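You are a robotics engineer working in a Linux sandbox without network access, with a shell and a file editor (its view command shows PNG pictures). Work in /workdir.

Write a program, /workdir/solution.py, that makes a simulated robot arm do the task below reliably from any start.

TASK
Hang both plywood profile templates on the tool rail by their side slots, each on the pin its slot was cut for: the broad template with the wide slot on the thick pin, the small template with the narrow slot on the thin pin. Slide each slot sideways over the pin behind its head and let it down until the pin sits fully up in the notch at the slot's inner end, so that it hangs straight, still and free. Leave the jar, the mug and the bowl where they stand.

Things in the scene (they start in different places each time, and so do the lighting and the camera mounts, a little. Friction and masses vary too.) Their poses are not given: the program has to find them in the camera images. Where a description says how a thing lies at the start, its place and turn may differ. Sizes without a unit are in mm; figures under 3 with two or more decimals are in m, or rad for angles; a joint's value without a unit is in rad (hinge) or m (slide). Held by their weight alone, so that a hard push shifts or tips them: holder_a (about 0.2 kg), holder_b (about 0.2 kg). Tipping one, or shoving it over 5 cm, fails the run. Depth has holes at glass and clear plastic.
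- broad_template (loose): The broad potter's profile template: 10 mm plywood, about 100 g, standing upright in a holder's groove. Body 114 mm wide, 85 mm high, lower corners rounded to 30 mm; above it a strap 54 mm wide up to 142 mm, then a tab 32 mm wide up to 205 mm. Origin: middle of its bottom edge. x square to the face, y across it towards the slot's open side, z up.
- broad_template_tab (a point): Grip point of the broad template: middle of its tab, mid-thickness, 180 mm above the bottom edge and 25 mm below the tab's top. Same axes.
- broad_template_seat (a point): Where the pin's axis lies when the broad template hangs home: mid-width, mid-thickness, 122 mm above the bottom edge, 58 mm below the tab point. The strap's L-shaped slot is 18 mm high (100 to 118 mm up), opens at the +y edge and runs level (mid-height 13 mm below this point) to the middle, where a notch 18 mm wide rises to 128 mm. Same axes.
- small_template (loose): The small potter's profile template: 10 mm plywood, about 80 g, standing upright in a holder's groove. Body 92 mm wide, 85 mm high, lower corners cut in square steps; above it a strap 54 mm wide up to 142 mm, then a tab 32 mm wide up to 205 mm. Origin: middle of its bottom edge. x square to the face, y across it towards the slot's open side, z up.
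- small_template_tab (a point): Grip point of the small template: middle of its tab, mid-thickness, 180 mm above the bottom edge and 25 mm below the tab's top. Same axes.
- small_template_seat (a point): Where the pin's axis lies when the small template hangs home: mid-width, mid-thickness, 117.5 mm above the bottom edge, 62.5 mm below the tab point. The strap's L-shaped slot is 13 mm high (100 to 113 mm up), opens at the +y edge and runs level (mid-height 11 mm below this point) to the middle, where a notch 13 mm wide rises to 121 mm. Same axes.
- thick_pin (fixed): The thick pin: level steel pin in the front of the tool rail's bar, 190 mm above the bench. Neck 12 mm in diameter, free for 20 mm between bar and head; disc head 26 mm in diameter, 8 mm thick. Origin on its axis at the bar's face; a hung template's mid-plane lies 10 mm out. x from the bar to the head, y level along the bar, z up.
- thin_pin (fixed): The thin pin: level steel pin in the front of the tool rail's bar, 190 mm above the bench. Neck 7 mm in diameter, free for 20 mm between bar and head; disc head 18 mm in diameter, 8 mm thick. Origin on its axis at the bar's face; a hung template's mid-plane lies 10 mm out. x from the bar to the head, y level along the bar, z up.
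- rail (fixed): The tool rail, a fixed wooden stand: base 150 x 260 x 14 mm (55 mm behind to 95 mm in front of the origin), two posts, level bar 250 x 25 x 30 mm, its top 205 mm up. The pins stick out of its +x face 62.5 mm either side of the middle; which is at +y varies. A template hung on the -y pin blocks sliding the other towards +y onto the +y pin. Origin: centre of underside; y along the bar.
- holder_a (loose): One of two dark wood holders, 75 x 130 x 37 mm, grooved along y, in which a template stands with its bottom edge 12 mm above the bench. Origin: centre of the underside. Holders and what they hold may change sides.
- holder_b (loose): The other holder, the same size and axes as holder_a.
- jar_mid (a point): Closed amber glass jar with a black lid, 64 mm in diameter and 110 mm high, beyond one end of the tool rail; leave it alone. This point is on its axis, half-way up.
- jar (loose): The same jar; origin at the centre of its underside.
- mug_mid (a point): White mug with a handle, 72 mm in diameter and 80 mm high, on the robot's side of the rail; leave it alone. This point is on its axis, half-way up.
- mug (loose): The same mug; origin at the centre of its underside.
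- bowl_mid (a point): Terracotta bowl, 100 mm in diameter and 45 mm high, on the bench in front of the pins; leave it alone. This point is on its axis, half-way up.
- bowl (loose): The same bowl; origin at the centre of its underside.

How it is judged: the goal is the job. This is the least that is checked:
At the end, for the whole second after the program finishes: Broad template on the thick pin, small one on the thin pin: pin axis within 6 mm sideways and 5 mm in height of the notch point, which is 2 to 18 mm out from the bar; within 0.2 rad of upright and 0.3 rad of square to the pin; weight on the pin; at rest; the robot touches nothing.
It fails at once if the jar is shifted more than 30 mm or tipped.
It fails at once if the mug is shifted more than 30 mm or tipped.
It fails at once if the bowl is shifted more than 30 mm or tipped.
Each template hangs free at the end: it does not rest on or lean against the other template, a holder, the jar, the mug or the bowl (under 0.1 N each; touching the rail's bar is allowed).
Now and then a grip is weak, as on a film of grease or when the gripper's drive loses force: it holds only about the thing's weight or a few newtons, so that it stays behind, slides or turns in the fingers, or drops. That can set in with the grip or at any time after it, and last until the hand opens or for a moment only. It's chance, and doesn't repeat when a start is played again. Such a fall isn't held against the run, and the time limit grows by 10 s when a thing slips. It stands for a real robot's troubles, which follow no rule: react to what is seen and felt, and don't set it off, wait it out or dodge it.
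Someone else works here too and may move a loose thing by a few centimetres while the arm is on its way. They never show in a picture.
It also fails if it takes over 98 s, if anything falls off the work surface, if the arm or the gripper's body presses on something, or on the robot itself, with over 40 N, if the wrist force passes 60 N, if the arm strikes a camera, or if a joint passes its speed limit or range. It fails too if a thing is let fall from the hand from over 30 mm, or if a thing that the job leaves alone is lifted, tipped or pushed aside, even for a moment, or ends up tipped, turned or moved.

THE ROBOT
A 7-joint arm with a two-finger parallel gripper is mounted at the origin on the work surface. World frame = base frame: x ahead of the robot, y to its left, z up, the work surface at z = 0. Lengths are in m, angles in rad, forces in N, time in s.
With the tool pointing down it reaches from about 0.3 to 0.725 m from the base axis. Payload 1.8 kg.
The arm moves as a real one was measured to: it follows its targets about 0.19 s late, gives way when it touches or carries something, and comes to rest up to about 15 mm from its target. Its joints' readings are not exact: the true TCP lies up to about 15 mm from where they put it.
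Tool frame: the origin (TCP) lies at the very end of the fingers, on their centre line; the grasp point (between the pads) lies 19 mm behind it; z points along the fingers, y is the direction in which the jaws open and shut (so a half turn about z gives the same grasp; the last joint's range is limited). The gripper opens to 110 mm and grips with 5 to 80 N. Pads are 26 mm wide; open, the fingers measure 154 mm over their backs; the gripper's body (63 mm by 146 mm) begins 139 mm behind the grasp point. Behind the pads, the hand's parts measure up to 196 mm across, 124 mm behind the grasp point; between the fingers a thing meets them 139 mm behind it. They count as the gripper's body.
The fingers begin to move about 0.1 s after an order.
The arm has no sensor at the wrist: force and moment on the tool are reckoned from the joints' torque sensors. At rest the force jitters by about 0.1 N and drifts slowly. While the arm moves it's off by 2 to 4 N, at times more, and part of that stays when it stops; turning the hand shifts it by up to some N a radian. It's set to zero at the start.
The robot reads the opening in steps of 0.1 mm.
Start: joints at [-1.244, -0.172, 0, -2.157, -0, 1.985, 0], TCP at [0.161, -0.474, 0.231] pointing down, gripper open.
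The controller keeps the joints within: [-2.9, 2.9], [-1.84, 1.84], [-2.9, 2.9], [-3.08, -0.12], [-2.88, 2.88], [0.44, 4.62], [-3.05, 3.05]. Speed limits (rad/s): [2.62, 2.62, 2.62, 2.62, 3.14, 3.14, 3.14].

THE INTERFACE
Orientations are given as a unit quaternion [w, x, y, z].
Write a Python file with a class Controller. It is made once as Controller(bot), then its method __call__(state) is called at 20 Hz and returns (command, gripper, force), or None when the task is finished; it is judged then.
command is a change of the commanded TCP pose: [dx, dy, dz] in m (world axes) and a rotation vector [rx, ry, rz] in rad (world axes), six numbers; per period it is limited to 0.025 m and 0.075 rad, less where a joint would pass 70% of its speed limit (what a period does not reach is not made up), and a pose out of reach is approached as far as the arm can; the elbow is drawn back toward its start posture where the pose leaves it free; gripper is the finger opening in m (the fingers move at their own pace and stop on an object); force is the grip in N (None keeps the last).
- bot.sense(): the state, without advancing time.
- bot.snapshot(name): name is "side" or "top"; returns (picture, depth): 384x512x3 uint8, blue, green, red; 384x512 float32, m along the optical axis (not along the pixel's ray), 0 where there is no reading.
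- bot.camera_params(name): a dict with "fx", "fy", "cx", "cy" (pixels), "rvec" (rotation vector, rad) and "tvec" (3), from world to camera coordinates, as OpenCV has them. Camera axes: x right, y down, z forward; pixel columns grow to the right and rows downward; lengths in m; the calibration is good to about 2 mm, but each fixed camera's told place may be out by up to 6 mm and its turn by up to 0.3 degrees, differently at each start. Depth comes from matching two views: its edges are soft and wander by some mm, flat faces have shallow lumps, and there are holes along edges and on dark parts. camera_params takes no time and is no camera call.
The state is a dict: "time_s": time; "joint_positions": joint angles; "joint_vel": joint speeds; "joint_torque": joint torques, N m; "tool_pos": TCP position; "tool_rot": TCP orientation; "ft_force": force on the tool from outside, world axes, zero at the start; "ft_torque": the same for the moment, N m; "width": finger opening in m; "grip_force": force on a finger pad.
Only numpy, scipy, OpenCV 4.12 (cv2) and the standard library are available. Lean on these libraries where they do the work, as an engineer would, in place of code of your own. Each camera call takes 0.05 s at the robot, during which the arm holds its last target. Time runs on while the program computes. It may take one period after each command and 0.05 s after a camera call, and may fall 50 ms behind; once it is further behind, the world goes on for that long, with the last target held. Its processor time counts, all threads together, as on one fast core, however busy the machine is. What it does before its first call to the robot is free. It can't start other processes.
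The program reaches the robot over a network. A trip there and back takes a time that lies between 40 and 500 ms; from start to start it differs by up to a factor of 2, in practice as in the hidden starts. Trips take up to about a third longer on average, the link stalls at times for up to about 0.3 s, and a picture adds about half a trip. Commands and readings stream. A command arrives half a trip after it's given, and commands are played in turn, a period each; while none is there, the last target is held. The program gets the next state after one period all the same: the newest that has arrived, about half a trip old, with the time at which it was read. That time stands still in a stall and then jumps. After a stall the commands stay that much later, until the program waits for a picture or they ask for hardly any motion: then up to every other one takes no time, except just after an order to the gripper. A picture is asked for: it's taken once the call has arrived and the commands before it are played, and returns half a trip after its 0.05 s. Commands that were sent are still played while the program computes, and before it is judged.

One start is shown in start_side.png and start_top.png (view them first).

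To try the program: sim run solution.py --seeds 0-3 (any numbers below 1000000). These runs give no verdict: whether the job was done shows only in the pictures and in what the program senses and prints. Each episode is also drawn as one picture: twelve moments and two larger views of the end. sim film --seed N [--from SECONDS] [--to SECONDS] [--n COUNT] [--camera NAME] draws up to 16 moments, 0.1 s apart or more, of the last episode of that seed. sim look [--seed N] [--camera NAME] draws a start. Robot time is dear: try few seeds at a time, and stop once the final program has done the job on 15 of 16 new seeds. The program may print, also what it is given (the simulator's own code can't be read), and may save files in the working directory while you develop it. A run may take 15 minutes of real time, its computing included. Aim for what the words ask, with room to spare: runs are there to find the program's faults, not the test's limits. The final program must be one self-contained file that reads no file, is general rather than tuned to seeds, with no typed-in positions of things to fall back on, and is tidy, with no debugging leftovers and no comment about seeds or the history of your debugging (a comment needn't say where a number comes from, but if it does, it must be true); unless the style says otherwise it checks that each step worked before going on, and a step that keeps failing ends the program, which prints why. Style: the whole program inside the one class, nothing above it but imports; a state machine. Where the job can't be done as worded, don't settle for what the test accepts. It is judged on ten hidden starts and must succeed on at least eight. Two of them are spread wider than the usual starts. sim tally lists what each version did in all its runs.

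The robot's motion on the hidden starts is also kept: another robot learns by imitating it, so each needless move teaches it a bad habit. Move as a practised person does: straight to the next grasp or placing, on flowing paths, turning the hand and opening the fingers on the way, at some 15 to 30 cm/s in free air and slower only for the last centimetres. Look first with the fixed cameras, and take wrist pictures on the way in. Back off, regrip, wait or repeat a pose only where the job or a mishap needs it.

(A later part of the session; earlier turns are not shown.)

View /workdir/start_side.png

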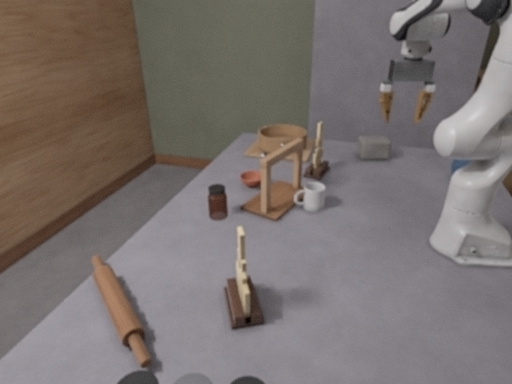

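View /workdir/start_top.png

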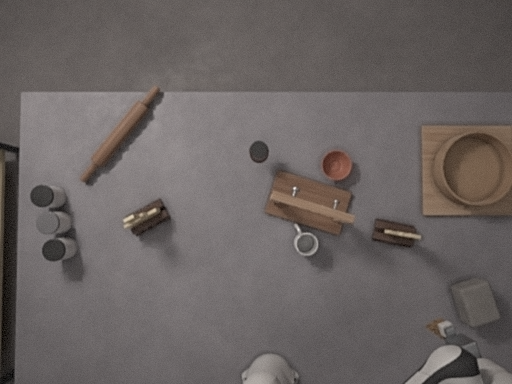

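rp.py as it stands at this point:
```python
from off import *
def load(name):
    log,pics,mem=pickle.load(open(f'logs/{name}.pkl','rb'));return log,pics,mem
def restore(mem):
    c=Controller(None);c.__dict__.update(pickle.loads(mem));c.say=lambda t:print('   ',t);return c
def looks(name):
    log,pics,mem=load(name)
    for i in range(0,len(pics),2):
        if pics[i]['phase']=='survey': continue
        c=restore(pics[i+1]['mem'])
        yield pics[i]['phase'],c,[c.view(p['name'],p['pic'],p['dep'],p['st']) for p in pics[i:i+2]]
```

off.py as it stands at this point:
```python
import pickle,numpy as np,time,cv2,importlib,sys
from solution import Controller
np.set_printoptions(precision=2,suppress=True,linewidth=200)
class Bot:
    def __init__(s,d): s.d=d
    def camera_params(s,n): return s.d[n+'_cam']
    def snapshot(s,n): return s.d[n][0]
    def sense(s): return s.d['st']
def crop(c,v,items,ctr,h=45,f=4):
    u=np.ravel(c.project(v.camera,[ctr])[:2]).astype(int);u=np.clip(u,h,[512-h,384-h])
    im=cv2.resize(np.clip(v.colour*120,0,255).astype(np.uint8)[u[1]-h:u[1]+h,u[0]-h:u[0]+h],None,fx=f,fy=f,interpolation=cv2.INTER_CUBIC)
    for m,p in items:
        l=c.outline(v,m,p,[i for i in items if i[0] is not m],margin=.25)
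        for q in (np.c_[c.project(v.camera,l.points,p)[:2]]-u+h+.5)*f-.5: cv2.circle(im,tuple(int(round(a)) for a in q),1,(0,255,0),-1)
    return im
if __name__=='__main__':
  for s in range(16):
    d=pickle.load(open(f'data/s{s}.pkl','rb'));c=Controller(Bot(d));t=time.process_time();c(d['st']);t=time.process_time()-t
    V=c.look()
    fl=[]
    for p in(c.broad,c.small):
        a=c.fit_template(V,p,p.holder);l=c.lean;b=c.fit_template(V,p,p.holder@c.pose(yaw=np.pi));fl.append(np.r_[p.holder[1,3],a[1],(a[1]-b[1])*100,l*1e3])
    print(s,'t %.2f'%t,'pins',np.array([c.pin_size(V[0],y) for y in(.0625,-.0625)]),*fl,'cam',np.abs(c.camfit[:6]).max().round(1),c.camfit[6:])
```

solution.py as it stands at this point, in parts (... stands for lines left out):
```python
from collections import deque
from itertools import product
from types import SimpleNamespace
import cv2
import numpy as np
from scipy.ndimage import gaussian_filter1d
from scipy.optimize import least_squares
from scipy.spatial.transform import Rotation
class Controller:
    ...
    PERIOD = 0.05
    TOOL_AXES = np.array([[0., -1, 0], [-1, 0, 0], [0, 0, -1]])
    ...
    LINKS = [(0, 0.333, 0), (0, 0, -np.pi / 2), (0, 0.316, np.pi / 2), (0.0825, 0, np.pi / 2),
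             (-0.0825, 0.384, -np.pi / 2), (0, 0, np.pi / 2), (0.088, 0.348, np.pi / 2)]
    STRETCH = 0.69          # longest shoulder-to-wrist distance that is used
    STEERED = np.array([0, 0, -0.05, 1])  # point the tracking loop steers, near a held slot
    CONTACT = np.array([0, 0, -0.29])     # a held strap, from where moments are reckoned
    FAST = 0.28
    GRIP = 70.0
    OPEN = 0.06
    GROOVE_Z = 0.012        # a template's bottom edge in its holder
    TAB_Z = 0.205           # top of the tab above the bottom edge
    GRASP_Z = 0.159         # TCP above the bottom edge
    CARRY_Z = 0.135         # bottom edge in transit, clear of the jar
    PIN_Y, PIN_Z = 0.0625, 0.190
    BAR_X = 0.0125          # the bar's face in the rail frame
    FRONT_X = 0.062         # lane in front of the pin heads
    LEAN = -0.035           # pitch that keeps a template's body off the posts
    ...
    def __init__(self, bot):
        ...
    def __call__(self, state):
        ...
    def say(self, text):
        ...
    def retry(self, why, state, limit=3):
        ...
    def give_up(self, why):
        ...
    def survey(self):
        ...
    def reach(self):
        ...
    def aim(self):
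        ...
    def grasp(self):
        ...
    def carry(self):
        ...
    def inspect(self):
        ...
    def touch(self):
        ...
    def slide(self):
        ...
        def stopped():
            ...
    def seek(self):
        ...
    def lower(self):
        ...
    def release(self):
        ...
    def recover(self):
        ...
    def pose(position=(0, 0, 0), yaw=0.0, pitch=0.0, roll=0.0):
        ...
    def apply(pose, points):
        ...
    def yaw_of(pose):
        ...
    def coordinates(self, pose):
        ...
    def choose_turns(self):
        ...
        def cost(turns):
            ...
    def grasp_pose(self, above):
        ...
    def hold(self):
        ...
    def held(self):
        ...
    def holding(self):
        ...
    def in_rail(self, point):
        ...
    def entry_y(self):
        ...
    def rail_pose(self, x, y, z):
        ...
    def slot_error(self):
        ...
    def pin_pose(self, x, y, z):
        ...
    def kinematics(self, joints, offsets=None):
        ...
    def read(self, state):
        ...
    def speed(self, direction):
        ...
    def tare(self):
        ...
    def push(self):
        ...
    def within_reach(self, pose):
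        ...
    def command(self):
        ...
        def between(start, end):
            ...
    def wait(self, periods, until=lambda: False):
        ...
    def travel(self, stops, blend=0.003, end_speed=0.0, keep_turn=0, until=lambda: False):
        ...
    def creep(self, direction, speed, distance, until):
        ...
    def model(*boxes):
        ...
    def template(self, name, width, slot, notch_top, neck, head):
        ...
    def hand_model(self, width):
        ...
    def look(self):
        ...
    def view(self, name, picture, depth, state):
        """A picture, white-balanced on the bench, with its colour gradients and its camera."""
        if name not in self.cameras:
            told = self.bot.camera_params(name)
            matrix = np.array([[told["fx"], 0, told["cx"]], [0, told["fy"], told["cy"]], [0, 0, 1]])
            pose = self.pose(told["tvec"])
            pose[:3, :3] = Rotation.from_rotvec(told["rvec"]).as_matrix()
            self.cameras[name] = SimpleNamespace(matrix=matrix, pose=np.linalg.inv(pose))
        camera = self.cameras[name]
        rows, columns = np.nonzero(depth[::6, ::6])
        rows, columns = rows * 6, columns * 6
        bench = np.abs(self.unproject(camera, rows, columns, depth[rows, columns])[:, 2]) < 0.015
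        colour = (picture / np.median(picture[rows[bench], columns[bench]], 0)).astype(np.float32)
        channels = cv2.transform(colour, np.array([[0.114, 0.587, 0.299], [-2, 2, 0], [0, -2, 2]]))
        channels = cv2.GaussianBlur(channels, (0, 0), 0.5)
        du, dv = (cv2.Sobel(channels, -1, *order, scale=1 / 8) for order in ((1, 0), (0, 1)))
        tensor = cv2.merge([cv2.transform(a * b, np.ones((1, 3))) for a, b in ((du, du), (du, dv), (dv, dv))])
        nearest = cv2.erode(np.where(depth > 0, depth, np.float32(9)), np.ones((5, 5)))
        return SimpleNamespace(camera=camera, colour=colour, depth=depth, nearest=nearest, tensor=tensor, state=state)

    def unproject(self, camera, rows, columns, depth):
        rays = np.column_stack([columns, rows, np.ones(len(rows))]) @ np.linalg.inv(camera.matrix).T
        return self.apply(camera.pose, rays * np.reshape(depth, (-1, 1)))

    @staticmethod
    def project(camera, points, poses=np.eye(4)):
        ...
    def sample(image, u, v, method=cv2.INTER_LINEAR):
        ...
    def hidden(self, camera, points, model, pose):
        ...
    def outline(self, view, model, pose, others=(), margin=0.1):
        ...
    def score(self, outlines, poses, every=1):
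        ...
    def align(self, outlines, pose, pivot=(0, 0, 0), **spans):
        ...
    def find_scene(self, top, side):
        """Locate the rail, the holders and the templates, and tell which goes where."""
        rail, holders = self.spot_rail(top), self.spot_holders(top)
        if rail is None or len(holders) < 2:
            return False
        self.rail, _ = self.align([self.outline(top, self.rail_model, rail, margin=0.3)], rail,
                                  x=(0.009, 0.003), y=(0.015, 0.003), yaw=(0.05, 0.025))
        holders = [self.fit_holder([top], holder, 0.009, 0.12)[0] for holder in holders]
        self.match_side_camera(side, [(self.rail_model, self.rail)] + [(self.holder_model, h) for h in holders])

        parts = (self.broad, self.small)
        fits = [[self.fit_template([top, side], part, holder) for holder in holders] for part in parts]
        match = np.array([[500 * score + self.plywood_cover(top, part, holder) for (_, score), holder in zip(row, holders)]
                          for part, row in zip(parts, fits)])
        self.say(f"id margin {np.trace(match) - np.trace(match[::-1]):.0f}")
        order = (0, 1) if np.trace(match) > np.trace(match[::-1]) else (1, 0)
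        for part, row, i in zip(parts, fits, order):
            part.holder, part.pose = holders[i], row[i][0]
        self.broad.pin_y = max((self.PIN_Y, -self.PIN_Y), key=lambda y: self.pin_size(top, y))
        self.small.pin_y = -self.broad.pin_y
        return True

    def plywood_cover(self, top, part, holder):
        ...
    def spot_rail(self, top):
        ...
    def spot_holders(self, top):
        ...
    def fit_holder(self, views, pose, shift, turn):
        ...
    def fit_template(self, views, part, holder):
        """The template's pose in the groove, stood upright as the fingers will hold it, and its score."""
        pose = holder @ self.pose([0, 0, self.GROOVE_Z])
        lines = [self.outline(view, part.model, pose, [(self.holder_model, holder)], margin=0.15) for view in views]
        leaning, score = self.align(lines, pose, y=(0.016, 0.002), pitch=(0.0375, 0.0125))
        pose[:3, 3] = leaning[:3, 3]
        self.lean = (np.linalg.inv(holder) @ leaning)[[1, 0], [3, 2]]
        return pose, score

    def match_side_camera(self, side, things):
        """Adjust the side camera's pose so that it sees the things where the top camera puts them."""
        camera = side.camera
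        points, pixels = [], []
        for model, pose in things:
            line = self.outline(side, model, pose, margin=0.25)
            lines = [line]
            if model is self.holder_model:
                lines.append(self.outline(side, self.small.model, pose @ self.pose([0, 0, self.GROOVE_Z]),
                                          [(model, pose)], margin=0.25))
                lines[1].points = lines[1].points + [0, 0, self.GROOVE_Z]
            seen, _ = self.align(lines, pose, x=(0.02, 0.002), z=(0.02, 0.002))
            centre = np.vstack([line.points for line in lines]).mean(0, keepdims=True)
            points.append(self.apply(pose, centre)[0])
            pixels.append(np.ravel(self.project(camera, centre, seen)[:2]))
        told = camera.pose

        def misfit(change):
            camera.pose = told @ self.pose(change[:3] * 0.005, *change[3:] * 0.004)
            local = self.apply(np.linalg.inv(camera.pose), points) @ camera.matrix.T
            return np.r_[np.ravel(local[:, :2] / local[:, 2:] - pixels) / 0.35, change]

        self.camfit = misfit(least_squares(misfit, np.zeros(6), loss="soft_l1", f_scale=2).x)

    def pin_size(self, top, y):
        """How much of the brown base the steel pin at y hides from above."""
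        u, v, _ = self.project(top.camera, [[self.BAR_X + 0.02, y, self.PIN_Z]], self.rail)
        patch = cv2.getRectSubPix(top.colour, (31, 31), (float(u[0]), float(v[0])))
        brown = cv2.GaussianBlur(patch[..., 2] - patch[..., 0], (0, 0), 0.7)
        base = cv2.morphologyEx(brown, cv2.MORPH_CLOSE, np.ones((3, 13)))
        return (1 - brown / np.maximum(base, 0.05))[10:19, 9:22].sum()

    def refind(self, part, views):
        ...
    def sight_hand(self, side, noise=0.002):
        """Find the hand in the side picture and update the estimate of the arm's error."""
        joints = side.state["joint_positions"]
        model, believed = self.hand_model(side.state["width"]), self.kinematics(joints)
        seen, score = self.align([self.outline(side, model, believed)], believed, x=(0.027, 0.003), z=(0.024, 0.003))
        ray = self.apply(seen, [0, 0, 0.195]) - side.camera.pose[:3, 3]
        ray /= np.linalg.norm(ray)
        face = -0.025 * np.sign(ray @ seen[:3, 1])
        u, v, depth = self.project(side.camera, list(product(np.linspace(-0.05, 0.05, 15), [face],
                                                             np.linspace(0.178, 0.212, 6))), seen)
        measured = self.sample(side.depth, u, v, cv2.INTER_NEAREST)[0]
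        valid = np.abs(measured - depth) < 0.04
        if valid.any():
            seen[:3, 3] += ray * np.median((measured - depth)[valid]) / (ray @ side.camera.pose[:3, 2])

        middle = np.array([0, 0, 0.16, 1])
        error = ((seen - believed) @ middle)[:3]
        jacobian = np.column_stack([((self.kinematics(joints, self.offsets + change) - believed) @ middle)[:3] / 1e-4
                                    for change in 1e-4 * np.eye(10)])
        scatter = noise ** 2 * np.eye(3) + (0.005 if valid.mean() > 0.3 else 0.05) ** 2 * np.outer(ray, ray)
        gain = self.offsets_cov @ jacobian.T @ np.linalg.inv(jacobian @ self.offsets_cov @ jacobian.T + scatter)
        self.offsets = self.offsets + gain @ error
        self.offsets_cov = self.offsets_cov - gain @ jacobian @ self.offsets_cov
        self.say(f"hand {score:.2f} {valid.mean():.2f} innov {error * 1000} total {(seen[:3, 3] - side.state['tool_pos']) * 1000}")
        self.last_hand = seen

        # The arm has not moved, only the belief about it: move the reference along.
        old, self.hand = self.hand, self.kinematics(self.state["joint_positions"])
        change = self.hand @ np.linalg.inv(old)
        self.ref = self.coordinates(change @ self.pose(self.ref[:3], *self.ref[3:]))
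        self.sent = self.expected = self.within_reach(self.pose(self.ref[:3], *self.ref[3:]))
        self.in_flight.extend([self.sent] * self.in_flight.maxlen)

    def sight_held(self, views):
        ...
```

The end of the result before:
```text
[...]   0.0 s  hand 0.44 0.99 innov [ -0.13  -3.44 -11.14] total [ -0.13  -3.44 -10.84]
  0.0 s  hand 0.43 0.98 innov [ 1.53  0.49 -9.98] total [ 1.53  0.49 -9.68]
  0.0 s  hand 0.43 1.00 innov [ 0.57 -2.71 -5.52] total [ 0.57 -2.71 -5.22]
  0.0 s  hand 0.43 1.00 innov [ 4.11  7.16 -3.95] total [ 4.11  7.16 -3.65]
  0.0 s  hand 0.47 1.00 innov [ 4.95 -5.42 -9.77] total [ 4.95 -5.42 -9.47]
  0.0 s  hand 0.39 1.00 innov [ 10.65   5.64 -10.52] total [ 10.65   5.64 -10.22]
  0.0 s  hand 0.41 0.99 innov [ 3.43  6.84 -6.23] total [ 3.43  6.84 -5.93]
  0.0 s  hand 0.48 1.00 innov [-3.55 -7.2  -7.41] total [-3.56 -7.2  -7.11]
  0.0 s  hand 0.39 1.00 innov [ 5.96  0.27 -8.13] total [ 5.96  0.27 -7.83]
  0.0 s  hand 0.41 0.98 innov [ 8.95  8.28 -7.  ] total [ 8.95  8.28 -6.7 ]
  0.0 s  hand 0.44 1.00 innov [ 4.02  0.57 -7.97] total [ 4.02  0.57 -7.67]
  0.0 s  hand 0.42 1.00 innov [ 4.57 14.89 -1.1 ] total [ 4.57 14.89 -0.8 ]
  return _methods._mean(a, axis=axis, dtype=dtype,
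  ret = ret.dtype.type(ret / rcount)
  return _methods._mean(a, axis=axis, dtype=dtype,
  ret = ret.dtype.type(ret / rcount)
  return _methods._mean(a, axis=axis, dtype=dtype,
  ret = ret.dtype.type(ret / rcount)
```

```bash
cd /workdir; cat > idn.py <<'E'
from rp import *
from scipy.spatial.transform import Rotation as Rot
np.set_printoptions(precision=1,suppress=True)
def jac(c,q):
    p=c.kinematics(q,np.zeros(10));J=[]
    for d in np.eye(7)*1e-5:
        n=c.kinematics(q+d,np.zeros(10));J.append(np.r_[n[:3,3]-p[:3,3],Rot.from_matrix(n[:3,:3]@p[:3,:3].T).as_rotvec()]/1e-5)
    return np.array(J).T
D=[]
for n in sys.argv[1:]:
    log,pics,mem=load(n);c=restore(mem)
    p=log[0]['tool_pos'].copy();R=Rot.from_quat(np.roll(log[0]['tool_rot'],-1));CP=[];CR=[]
    for l in log: p=p+l['cmd'][:3];R=Rot.from_rotvec(l['cmd'][3:])*R;CP.append(p);CR.append(R)
    Q=np.array([l['joint_positions'] for l in log]);V=np.array([l['joint_vel'] for l in log]);J=np.array([jac(c,q) for q in Q])
    t=np.array([l['time_s'] for l in log]);dt=np.diff(t,prepend=0)
    bad=np.convolve(np.abs(dt-.05)>.03,np.ones(12),'full')[:len(t)]>0
    ok=~bad&np.array([l['phase'] in('reach','carry','grasp','touch') for l in log])
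    D.append((np.array(CP),Rot.concatenate(CR),Q,V,J,ok,np.array([l['tool_pos'] for l in log]),Rot.from_quat([np.roll(l['tool_rot'],-1) for l in log]),np.array([l['width']<.02 for l in log])))
W=np.array([1,1,1,.3,.3,.3])
for k,(CP,CR,Q,V,J,ok,P,R,held) in enumerate(D):
  best=None
  for d in(2,3,4,5,6,7):
    for th in(.0003,.001,.003):
        S=np.zeros_like(Q);s=np.zeros(7)
        for i in range(1,len(Q)):
            dq=Q[i]-Q[i-1];s=np.sign(dq)+(s-np.sign(dq))*np.exp(-np.abs(dq)/th);S[i]=s
        idx=np.maximum(np.arange(len(Q))-d,0)
        E=np.c_[CP[idx]-P,(CR[idx]*R.inv()).as_rotvec()]
        A=np.concatenate([J*S[:,None],J*V[:,None],J,(J[:,:,:]@J[:,2,:,None])*held[:,None,None]],2)
        m=ok&(np.abs(V).max(1)<.5)
        a=(A[m]*W[:,None]).reshape(-1,A.shape[2]);b=(E[m]*W).ravel();x=np.linalg.solve(a.T@a+1e-3*np.eye(a.shape[1]),a.T@b);r=(E-A@x)
        sl=ok&(np.abs(V).max(1)<.15)
        if best is None or (r[m]*W).std()<best[0]: best=(r[m]*W).std(),d,th,x,r[sl].std(0),E[sl].std(0)
  print(k,best[1:3],'h',best[3][:7]*1e3,'b',best[3][7:14]*1e3,'o',best[3][14:]*1e3,'\n  res',best[4]*1e3,'raw',best[5]*1e3)
E
python3 idn.py 361788265 399122896 214138062
```

```text
0 (7, 0.0003) h [-1.   2.1 -2.6  2.6 14.   9.1 15.2] b [28.8 62.8 29.9 62.6 38.8 63.  19.1] o [ 25.2 -12.4 -25.9  -5.1   0.    3.2   1.2   1.1] 
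  res [2.5 2.3 1.7 6.2 5.4 3.7] raw [ 3.8  3.8  2.8 13.   8.5 11. ]
1 (7, 0.0003) h [ 4.5  1.3 -3.7  3.7 20.1  3.9 13.9] b [ 21.2 101.5  97.8  97.4   5.6 120.2  63.9] o [ 45.2 -10.9 -55.9  -3.3  17.7   5.7 -10.4  -0.3] 
  res [2.9 2.9 2.2 5.6 7.3 7. ] raw [4.5 2.3 3.3 9.6 6.1 7.5]
2 (7, 0.0003) h [ 1.8 -1.3  2.6  0.8 20.8  5.3 20.1] b [ 81.9 153.9  66.4 141.4 132.  152.2  85.6] o [ -3.6 -12.3   1.5  -8.    0.2   1.6  -5.1   1.4] 
  res [3.8 2.  2.  9.1 6.8 4.7] raw [ 4.9  2.5  4.1 13.2  8.5  8.3]
```

```bash
cd /workdir; sim film --seed 1 --from 4.6 --to 7.6 --n 12 --camera top; cat > g.py <<'E'
from rp import *
r=[]
for ph,c,V in looks(sys.argv[1]):
    if ph!='aim': continue
    c.state=V[1].state;c.hand=c.kinematics(c.state['joint_positions']);p=c.part;old=p.pose.copy();c.refind(p,V);print(old[:3,3]*1e3,p.pose[:3,3]*1e3)
    r.append(np.vstack([crop(c,v,it,p.pose[:3,3]+[0,0,.1],50,4) for v in V for it in([],[(p.model,p.pose),(c.holder_model,p.holder)])]))
cv2.imwrite('top.png',np.hstack(r))
E
python3 g.py 399122896
```

View /workdir/top.png

```text
picture: /workdir/pics/part_0_1.png
    refind 0.43 0.43 [-4.7   1.12] [-4.7   1.12]
    template 0.50 [0.01 0.02]
[ 538.79 -313.26   12.  ] [ 535.01 -308.48   12.  ]
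    refind 0.42 0.42 [-0.62  1.43] [-0.62  1.43]
    template 0.48 [0.01 0.02]
[ 535.01 -308.48   12.  ] [ 533.9  -308.67   12.  ]
    refind 0.42 0.42 [-2.77 -6.35] [-2.77 -6.35]
    template 0.57 [0.01 0.03]
[540.45 331.91  12.  ] [539.45 330.56  12.  ]
```

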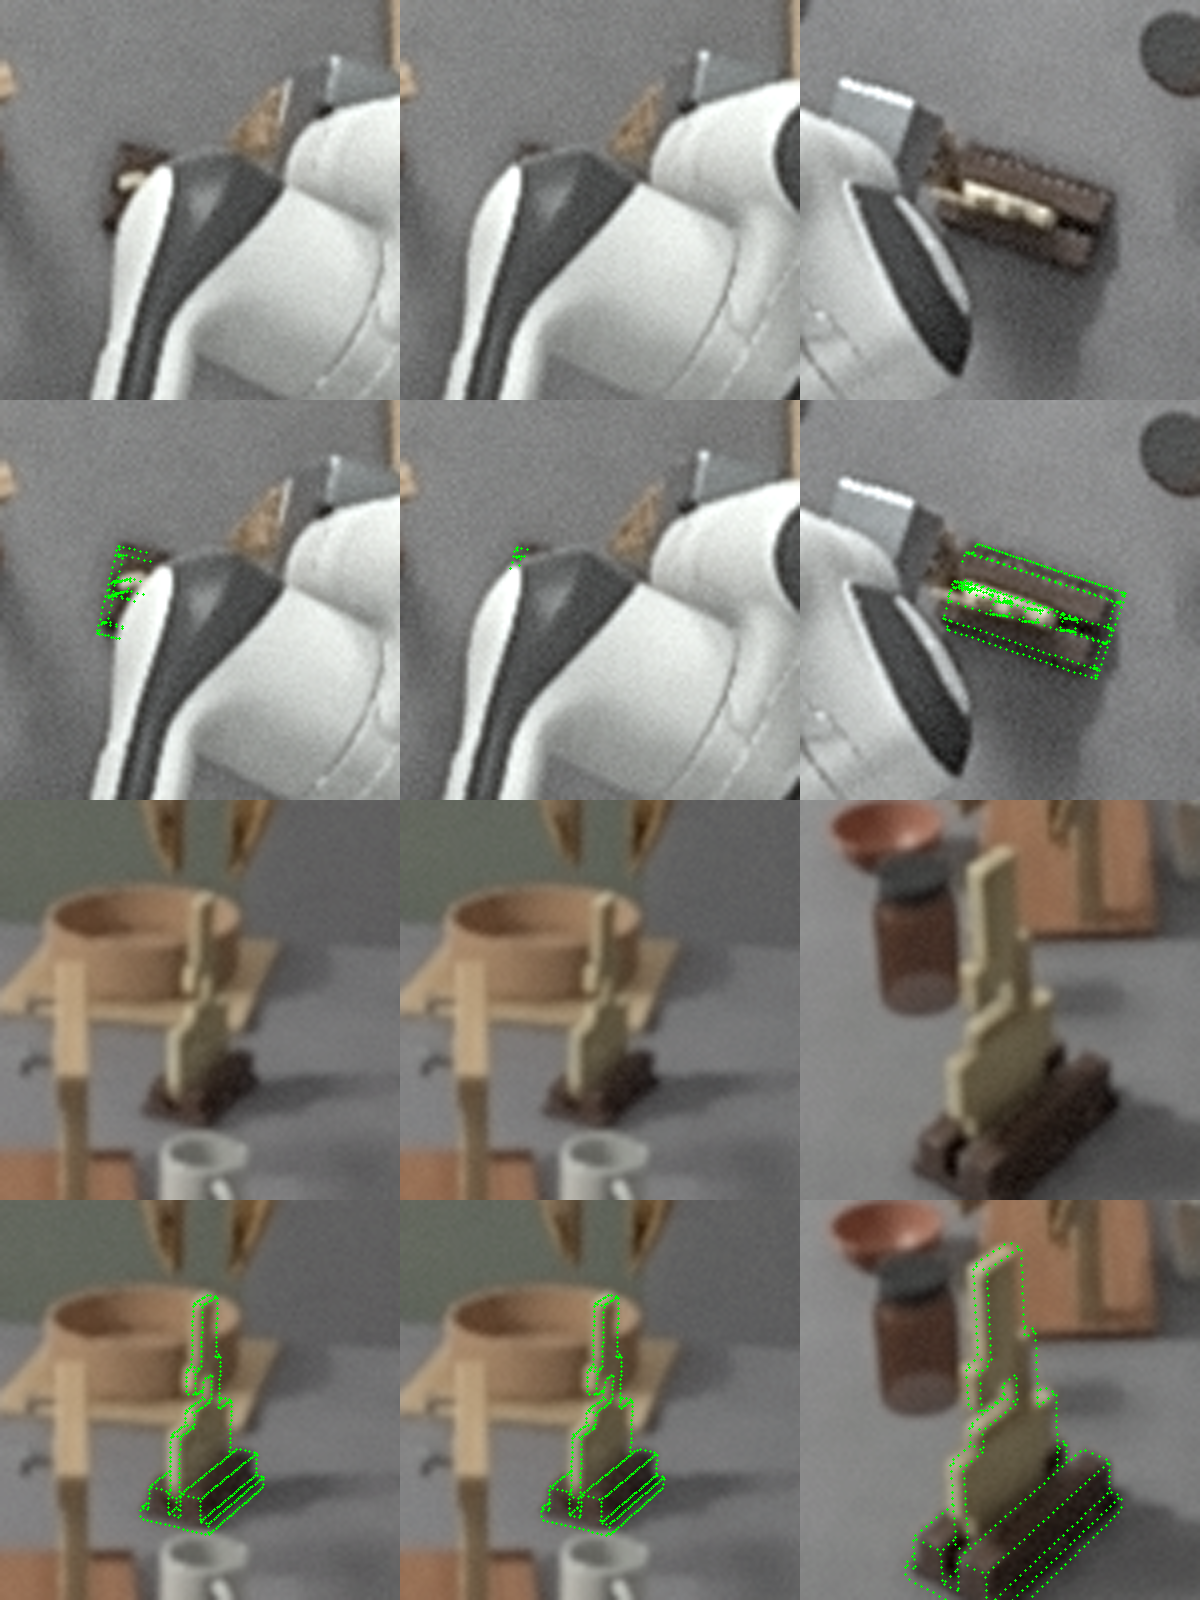

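View /workdir/pics/part_0_1.png

```bash
cd /workdir; cat > g2.py <<'E'
from rp import *
log,pics,mem=load('399122896')
for l in log:
    if 5.05<l['time_s']<5.4 or 9.9<l['time_s']<10.2: print(l['time_s'],l['tool_pos']*1e3,l['hand'][:3,3]*1e3,l['width'],l['grip_force'])
r=[]
for ph,c,V in looks('399122896'):
    if ph=='inspect':
        c.state=V[1].state;c.hand=c.kinematics(c.state['joint_positions']);print(c.hold()[:3,3]*1e3)
        r.append(np.vstack([crop(c,V[1],it,c.held()[:3,3]+[0,0,.1],50,6) for it in([],[(c.part.model,c.held()),(c.rail_model,c.rail)])]))
for n in('361788265','214138062'):
  for ph,c,V in looks(n):
    if ph=='inspect':
        c.state=V[1].state;c.hand=c.kinematics(c.state['joint_positions']);c.sight_hand(V[1])
        r.append(np.vstack([crop(c,V[1],it,c.held()[:3,3]+[0,0,.1],50,6) for it in([],[(c.part.model,c.held()),(c.rail_model,c.rail)])]))
cv2.imwrite('side.png',np.hstack([x[:,130:470] for x in r]))
E
python3 g2.py
```

View /workdir/side.png

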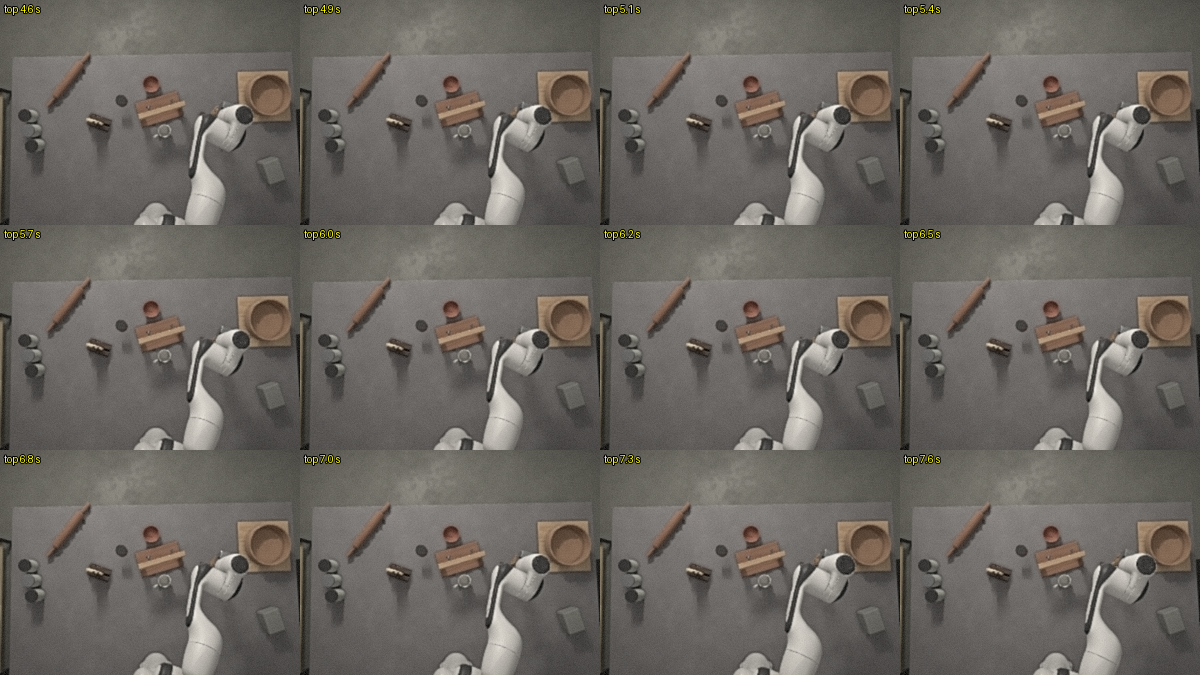

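```text
5.075 [ 531.55 -304.19  184.22] [ 531.97 -311.12  170.99] 0.043056000000000004 0.0
5.125 [ 531.7  -304.07  184.41] [ 532.11 -311.    171.18] 0.024480000000000002 0.035110935866669024
5.175 [ 531.94 -304.02  184.56] [ 532.35 -310.96  171.33] 0.008928 1.9512180857550998
5.225 [ 532.34 -303.89  184.74] [ 532.75 -310.84  171.5 ] 0.0031680000000000002 0.0
5.275 [ 532.49 -303.69  184.8 ] [ 532.9  -310.65  171.56] 0.001152 0.16698312777580382
5.325 [ 532.6  -303.45  184.75] [ 533.01 -310.41  171.52] 0.000432 0.05051299905630913
5.375 [ 532.69 -303.27  184.7 ] [ 533.09 -310.25  171.46] 0.000432 0.04625965834532009
9.925 [ 533.48 -307.25  186.23] [ 531.3  -306.11  172.9 ] 0.043056000000000004 0.0
9.975 [ 533.64 -307.39  186.24] [ 531.46 -306.25  172.9 ] 0.024480000000000002 0.0
10.025 [ 533.83 -307.54  186.21] [ 531.64 -306.4   172.87] 0.008928 27.718730780297847
10.075 [ 537.44 -308.64  187.19] [ 535.27 -307.52  173.79] 0.006048 69.94447104159008
10.125 [ 536.63 -308.46  186.89] [ 534.45 -307.33  173.51] 0.006048 70.00371698896288
10.175 [ 536.57 -308.79  186.86] [ 534.39 -307.66  173.47] 0.006048 69.91475813276338
[   0.      1.36 -161.8 ]
[   0.     -0.14 -156.44]
    hand 0.45 1.00 innov [-0.99  1.66 -2.48] total [-1.92 12.19 -9.37]
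    hand 0.47 1.00 innov [-0.76  3.32  0.39] total [-0.71 11.62 -9.89]
    hand 0.50 1.00 innov [ 1.95  1.14 -2.03] total [ 2.74  4.37 -8.23]
    hand 0.51 1.00 innov [-0.35  4.46  2.09] total [ 2.97  6.39 -7.11]
```

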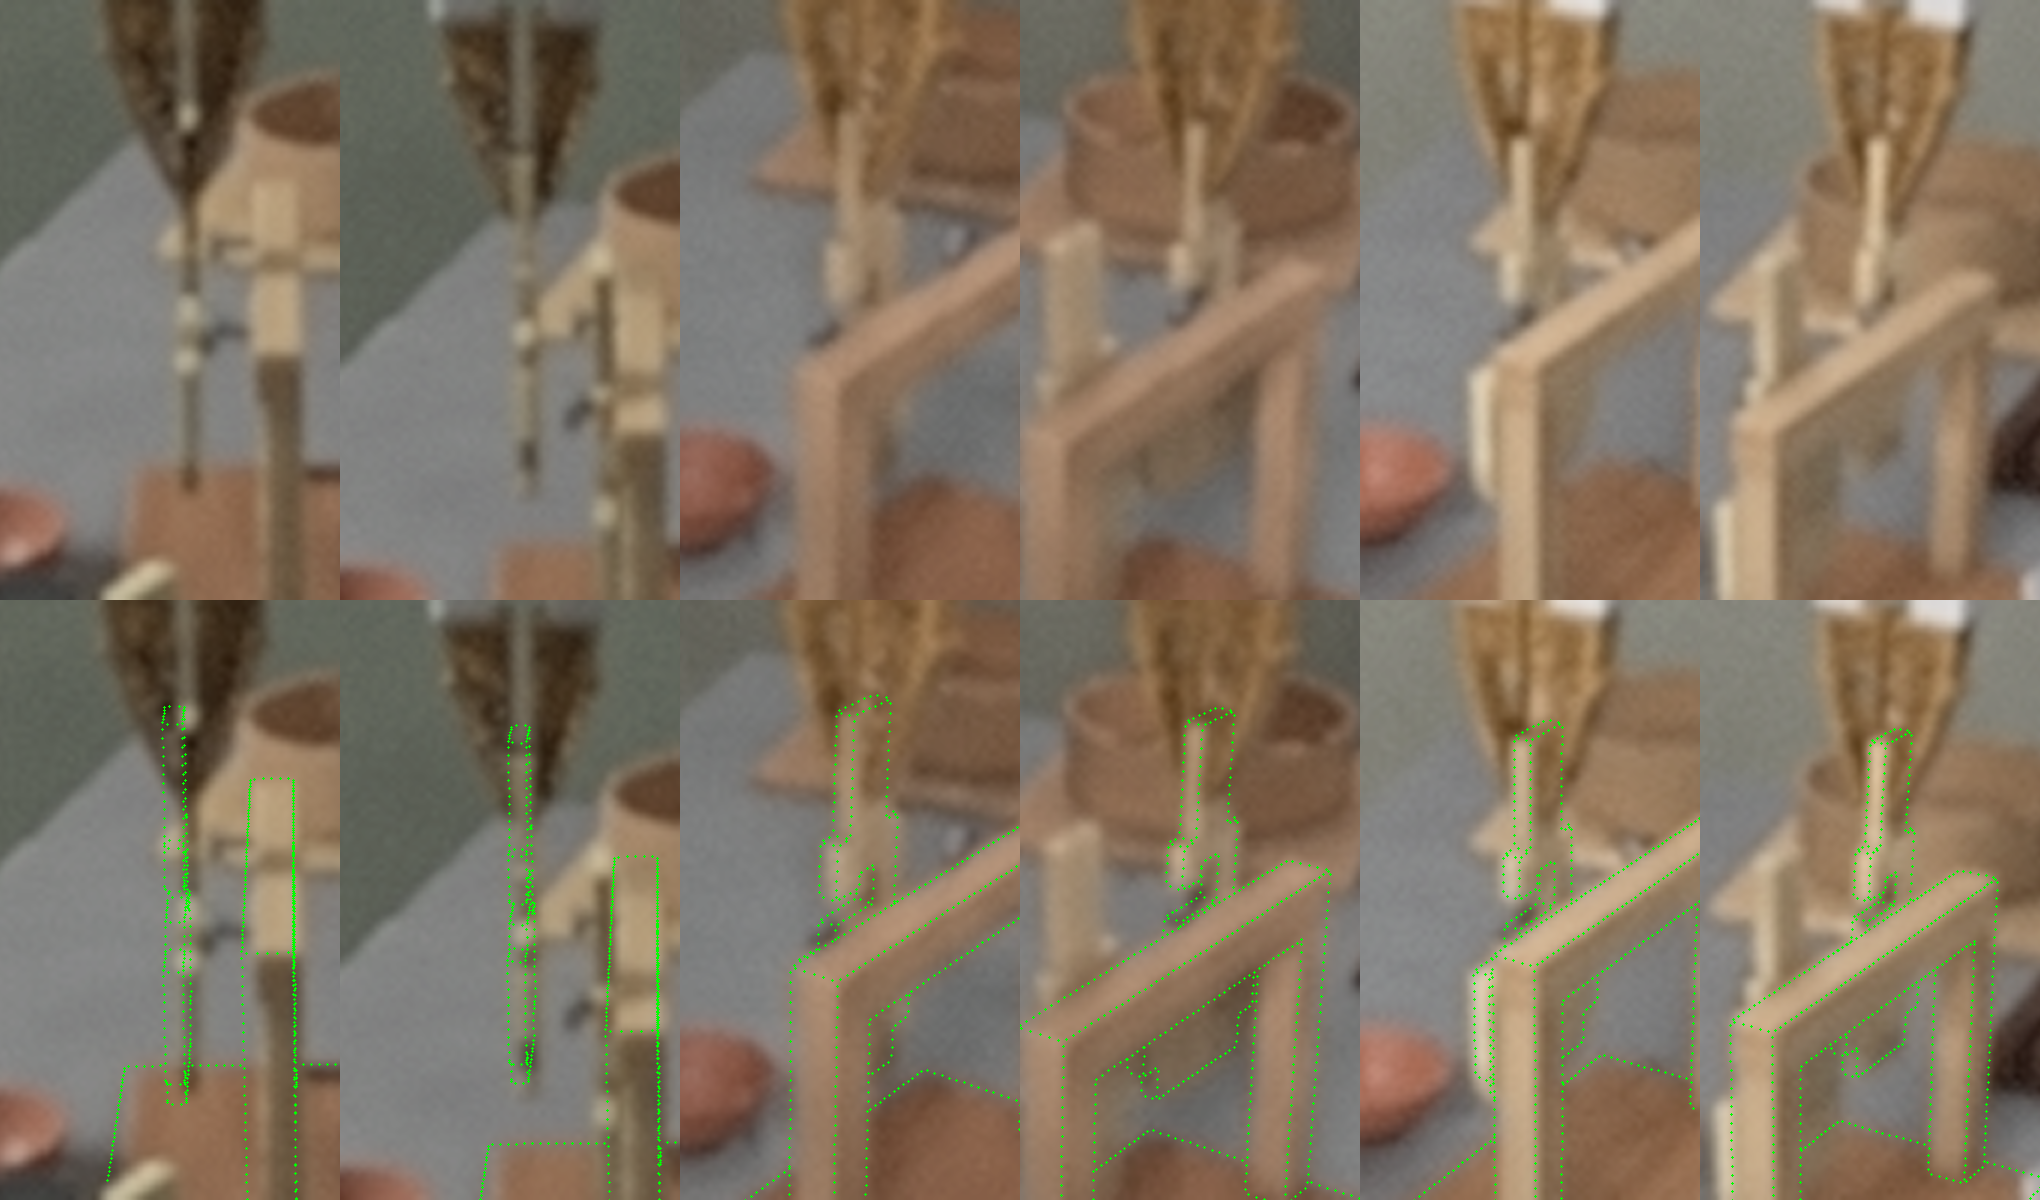

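```bash
cd /workdir; cat > lv.py <<'E'
from off import *
for s in range(16):
    d=pickle.load(open(f'data/s{s}.pkl','rb'));c=Controller(Bot(d));o=[]
    for n in('top','side'):
        v=c.view(n,*d[n][0],d['st']);r,cc=np.nonzero(v.depth);P=c.unproject(v.camera,r,cc,v.depth[r,cc]);eye=v.camera.pose[:3,3]
        m=(abs(P[:,2])<.02)&(abs(P[:,0]-.45)<.35)&(abs(P[:,1])<.6);P=P[m];A=np.c_[P[:,:2]-eye[:2],np.ones(len(P))];k=np.ones(len(P),bool)
        for t in(.012,.008,.008):
            x=np.linalg.lstsq(A[k],P[k,2],rcond=None)[0];e=P[:,2]-A@x;k=abs(e)<t
        B=np.c_[A,(P[:,0]-.45)**2,P[:,1]**2];x2=np.linalg.lstsq(B[k],P[k,2],rcond=None)[0]
        o+=[np.r_[np.degrees(x[:2]),x[2]*1e3,e[k].std()*1e3],x2[3:]*[.35**2,.36]*1e3]
    print(s,*o)
E
python3 lv.py
```

```text
0 [0.09 0.27 1.6  3.71] [0.02 0.37] [-0.07 -0.13 -5.04  2.25] [ 0.16 -0.19]
1 [-0.04  0.05 -0.97  3.64] [-0.36 -0.27] [-0.17  0.06 -1.17  2.23] [0.26 0.11]
2 [0.22 0.01 5.95 3.72] [-0.36 -0.23] [ 0.31  0.08 -4.97  2.34] [-0.59 -1.05]
3 [ 0.03 -0.17 12.04  3.61] [ 0.19 -0.65] [ 0.09 -0.39 -1.8   2.3 ] [-0.08 -0.89]
4 [-0.1  -0.06  2.09  3.66] [-0.26  0.14] [-0.09  0.05 -4.75  2.3 ] [-0.54  0.41]
5 [ 0.07 -0.03  3.26  3.71] [0.01 0.41] [ 0.14  0.08 -1.52  2.33] [-0.21 -0.69]
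6 [ 0.14 -0.3  -0.99  3.71] [-0.06  0.41] [ 0.29 -0.1  -0.58  2.34] [0.5  0.35]
7 [ 0.27 -0.03 -6.33  3.64] [0.01 0.51] [ 0.03 -0.06  1.26  2.33] [ 0.38 -0.47]
8 [ 0.06 -0.03  6.48  3.67] [-0.01  0.25] [-0.1  -0.19 -1.65  2.48] [-0.42  0.72]
9 [ 0.09 -0.    8.62  3.66] [-0.02 -0.06] [-0.05  0.2  -5.74  2.39] [-0.37 -0.38]
10 [0.1  0.19 0.57 3.77] [-0.05  0.67] [-0.12  0.19  0.85  2.34] [ 0.01 -0.84]
11 [-0.09 -0.09 -1.27  3.74] [0.47 0.27] [ 0.03  0.03 -2.01  2.38] [-0.27 -0.23]
12 [ 0.26  0.1  -0.68  3.72] [0.12 0.09] [-0.   -0.08  0.    2.29] [0.38 0.11]
13 [ 0.29 -0.05 -3.71  3.74] [0.16 0.63] [-0.21 -0.08  1.31  2.39] [-1.07  0.61]
14 [ 0.07 -0.04  4.08  3.67] [0.42 0.52] [ 0.17 -0.24 -5.61  2.39] [ 0.21 -0.11]
15 [-0.05  0.16  4.15  3.7 ] [ 0.25 -0.37] [-0.06 -0.09 -1.69  2.4 ] [0.17 0.27]
```

```bash
cd /workdir; python3 - <<'E'
s=open('solution.py').read()
a=s.index("        if name not in self.cameras:");b=s.index("        camera = self.cameras[name]")
s=s[:a]+'''        if name not in self.cameras:
            self.cameras[name] = self.level_camera(self.bot.camera_params(name), depth)
'''+s[b:]
s=s.replace('''    def unproject(self''','''    def level_camera(self, told, depth):
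        """The camera as told, turned so that the bench it sees is level."""
        pose = self.pose(told["tvec"])
        pose[:3, :3] = Rotation.from_rotvec(told["rvec"]).as_matrix()
        camera = SimpleNamespace(pose=np.linalg.inv(pose), depth_scale=1.0, matrix=np.array(
            [[told["fx"], 0, told["cx"]], [0, told["fy"], told["cy"]], [0, 0, 1]]))
        rows, columns = 3 * np.array(np.nonzero(depth[::3, ::3]))
        points = self.unproject(camera, rows, columns, depth[rows, columns])
        points = points[(np.abs(points[:, 2]) < 0.025) & (np.hypot(points[:, 0], points[:, 1]) < 0.85)]
        terms = np.column_stack([points[:, :2] - camera.pose[:2, 3], np.ones(len(points))])
        flat = np.ones(len(points), bool)
        for tolerance in (0.012, 0.008, 0.008):
            plane = np.linalg.lstsq(terms[flat], points[flat, 2], rcond=None)[0]
            flat = np.abs(points[:, 2] - terms @ plane) < tolerance
        camera.pose[:3, :3] = Rotation.from_rotvec([-plane[1], plane[0], 0]).as_matrix() @ camera.pose[:3, :3]
        camera.measured_height = camera.pose[2, 3] - plane[2]
        return camera

    def unproject(self''')
a=s.index("    def match_side_camera");b=s.index("    def pin_size")
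s=s[:a]+'''    def match_side_camera(self, side, groups):
        """Adjust the side camera so that it sees each group of things where the top camera puts it."""
        camera, points, pixels = side.camera, [], []
        for group in groups:
            origin, lines = group[0][1], []
            for model, pose in group:
                lines.append(self.outline(side, model, pose, [thing for thing in group if thing[0] is not model], 0.25))
                lines[-1].points = self.apply(np.linalg.inv(origin) @ pose, lines[-1].points)
            seen, _ = self.align(lines, origin, x=(0.024, 0.002), z=(0.018, 0.002))
            centre = np.vstack([line.points for line in lines]).mean(0, keepdims=True)
            points.append(self.apply(origin, centre)[0])
            pixels.append(np.ravel(self.project(camera, centre, seen)[:2]))
        told = camera.pose

        def misfit(change):
            shift, turn, scale = change[:3] * [0.005, 0.005, 0.004], change[3:6] * [0.003, 0.001, 0.001], change[6] * 0.004
            camera.pose = self.pose(told[:3, 3] + shift, *turn) @ self.pose(-told[:3, 3]) @ told
            camera.depth_scale = 1 + scale
            local = self.apply(np.linalg.inv(camera.pose), points) @ camera.matrix.T
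            return np.r_[np.ravel(local[:, :2] / local[:, 2:] - pixels) / 0.3,
                         (camera.pose[2, 3] * camera.depth_scale - camera.measured_height) / 0.001, change]

        self.camfit = misfit(least_squares(misfit, np.zeros(7)).x)

'''+s[b:]
s=s.replace("measured = self.sample(side.depth, u, v, cv2.INTER_NEAREST)[0]","measured = self.sample(side.depth, u, v, cv2.INTER_NEAREST)[0] / side.camera.depth_scale")
a=s.index("        self.match_side_camera(side");b=s.index("        parts = (self.broad")
s=s[:a]+s[b:]
s=s.replace("fits = [[self.fit_template([top, side], part","fits = [[self.fit_template([top], part")
s=s.replace('''        self.broad.pin_y = max(''','''        self.match_side_camera(side, [[(self.rail_model, self.rail)]] + [
            [(self.holder_model, part.holder), (part.model, part.pose)] for part in parts])
        for part in parts:
            part.pose, _ = self.fit_template([top, side], part, part.holder)
        self.broad.pin_y = max(''')
s=s.replace('''stood upright as the fingers will hold it, and its score''','''where it may lean a little, and its score''').replace('''        pose[:3, 3] = leaning[:3, 3]
''','').replace("        return pose, score\n\n    def match","        return leaning, score\n\n    def match")
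open('solution.py','w').write(s)
E
cat > off4.py <<'E'
from off import *
import io,contextlib
D=[]
for s in range(16):
    d=pickle.load(open(f'data/s{s}.pkl','rb'));c=Controller(Bot(d));f=io.StringIO()
    with contextlib.redirect_stdout(f): c(d['st'])
    V=c.look();m=c.hand_model(.11);b=c.kinematics(d['st']['joint_positions'],np.zeros(10));p=b
    for sp,st in((.021,.003),(.004,.002)):
        p,sc=c.align([c.outline(v,m,p,margin=.07) for v in V],p,x=(sp,st),y=(sp,st),z=(sp,st))
    D.append((p-c.last_hand)[:3,3]*1e3)
    print(s,f.getvalue().split('\n')[0][-4:],(p-b)[:3,3]*1e3,(c.last_hand-b)[:3,3]*1e3,c.camfit.round(1),np.array([(np.linalg.inv(p.holder)@p.pose)[0,2] for p in(c.broad,c.small)])*1e3)
print(np.mean(D,0),np.std(D,0))
E
python3 off4.py 2>/dev/null
```

```text
0 n 77 [-0.   10.64 -6.8 ] [ 0.72  1.77 -8.38] [-0.  -0.3 -0.5 -0.   0.5  0.2 -0.2 -1.  -0.3  0.9  0.4  0.1 -0.1  0.6] [ 2.03 21.58]
1 n 28 [10.31 26.37 -7.03] [  8.92   5.79 -10.77] [-1.6 -0.7  0.3  0.4  1.2 -0.4  0.3  0.9  0.7  0.8 -0.2 -0.2 -0.7 -0.8] [ 6.62 10.7 ]
2 n 45 [ 5.23  6.69 -6.16] [  5.95   3.38 -11.38] [-0.6 -0.2 -0.1  0.1  0.8 -0.  -0.1 -0.   0.1  1.  -0.7 -0.  -0.2  0.2] [4.35 2.05]
3 n 72 [ 0.56  2.58 -9.36] [ 1.6   1.25 -7.97] [-0.5 -0.5  0.3 -0.2  0.2  0.6  0.1 -0.  -1.2  0.4  0.  -0.  -0.1 -0.2] [  9.08 -29.62]
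4 n 75 [-1.59  9.23 -7.81] [-1.07  2.52 -9.  ] [-0.7 -0.5 -1.   0.2  2.2 -0.   0.1  0.3  1.3  1.3 -2.3 -0.1 -0.4 -0.2] [0.   6.62]
5 n 35 [ 0.87  9.81 -6.42] [ 2.58  2.46 -7.64] [-1.4 -0.5 -0.3 -0.4  1.9  1.3 -0.1  0.7  0.3  0.1 -1.3 -0.   0.5  0.2] [ 3.42 18.27]
6  -59 [-2.98  5.38 -6.71] [-5.34  7.64 -5.53] [ 0.5  0.9 -0.5  1.1  0.1 -3.   0.2 -0.5  1.4  0.4 -0.   0.  -1.2 -0.6] [-6.08 -2.7 ]
7 n 73 [-1.28  5.67 -7.65] [-0.99  1.59 -7.55] [-0.6 -0.6 -0.1  0.1  0.8  0.2  0.2 -1.8 -0.5  0.1 -0.1  0.1 -0.3 -0.5] [ 3.53 -3.42]
8  -18 [ 2.54  4.72 -9.2 ] [  5.41   2.96 -10.65] [ 0.  -0.8  0.2  0.  -0.5  1.4 -0.3  0.1  0.  -0.1  0.7 -0.   0.8  0.7] [3.85 5.  ]
9  -46 [ 9.47 13.04 -7.03] [  9.39   7.16 -10.2 ] [-0.4 -1.1  1.6  0.4 -0.8  0.4 -0.1  1.2  0.3  1.1 -1.8 -0.3 -0.2  0.3] [18.38  4.62]
10  -61 [ 2.2   4.61 -4.2 ] [ 1.7  -1.6  -5.29] [-0.9  1.1  0.  -0.5  1.2 -1.1  0.3 -0.  -0.9  0.5 -0.8 -0.  -0.6 -0.8] [6.08 4.08]
11 n 55 [-0.07  6.18 -7.57] [ 0.69  2.57 -8.34] [-0.4  0.   0.3  0.1  0.3  0.3 -0.4 -1.6  1.3 -0.3 -0.6  0.3  0.5  0.9] [5.05 3.38]
12 n 83 [ 0.56 12.46 -2.71] [-0.3  -0.8  -7.96] [-1.1 -0.5  1.5  0.9 -0.1 -0.3  0.1 -0.7 -0.3  0.2 -1.7  0.   0.1 -0.2] [7.5  8.53]
13  -69 [ -0.09   5.43 -10.08] [  1.68   4.97 -10.13] [-1.1 -1.3  0.2  0.3  1.1  1.1  0.1 -0.2  0.5 -0.3 -0.6  0.   0.1 -0.2] [-2.7  0. ]
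14  -19 [ 1.    9.11 -6.7 ] [ 2.58  7.12 -7.1 ] [-2.   0.2  0.7 -0.8  1.3  0.3 -0.1 -1.3  1.3  1.1  0.3  0.2 -0.4  0.2] [2.05 8.47]
15  -57 [ 3.33  4.46 -7.79] [ 4.32  4.15 -7.74] [-2.2 -1.2  1.2  1.2  0.9 -0.   0.1  0.6 -1.   0.6  0.1 -0.2  0.  -0.4] [5.47 4.08]
[-0.49  5.21  1.4 ] [1.26 5.42 1.94]
```

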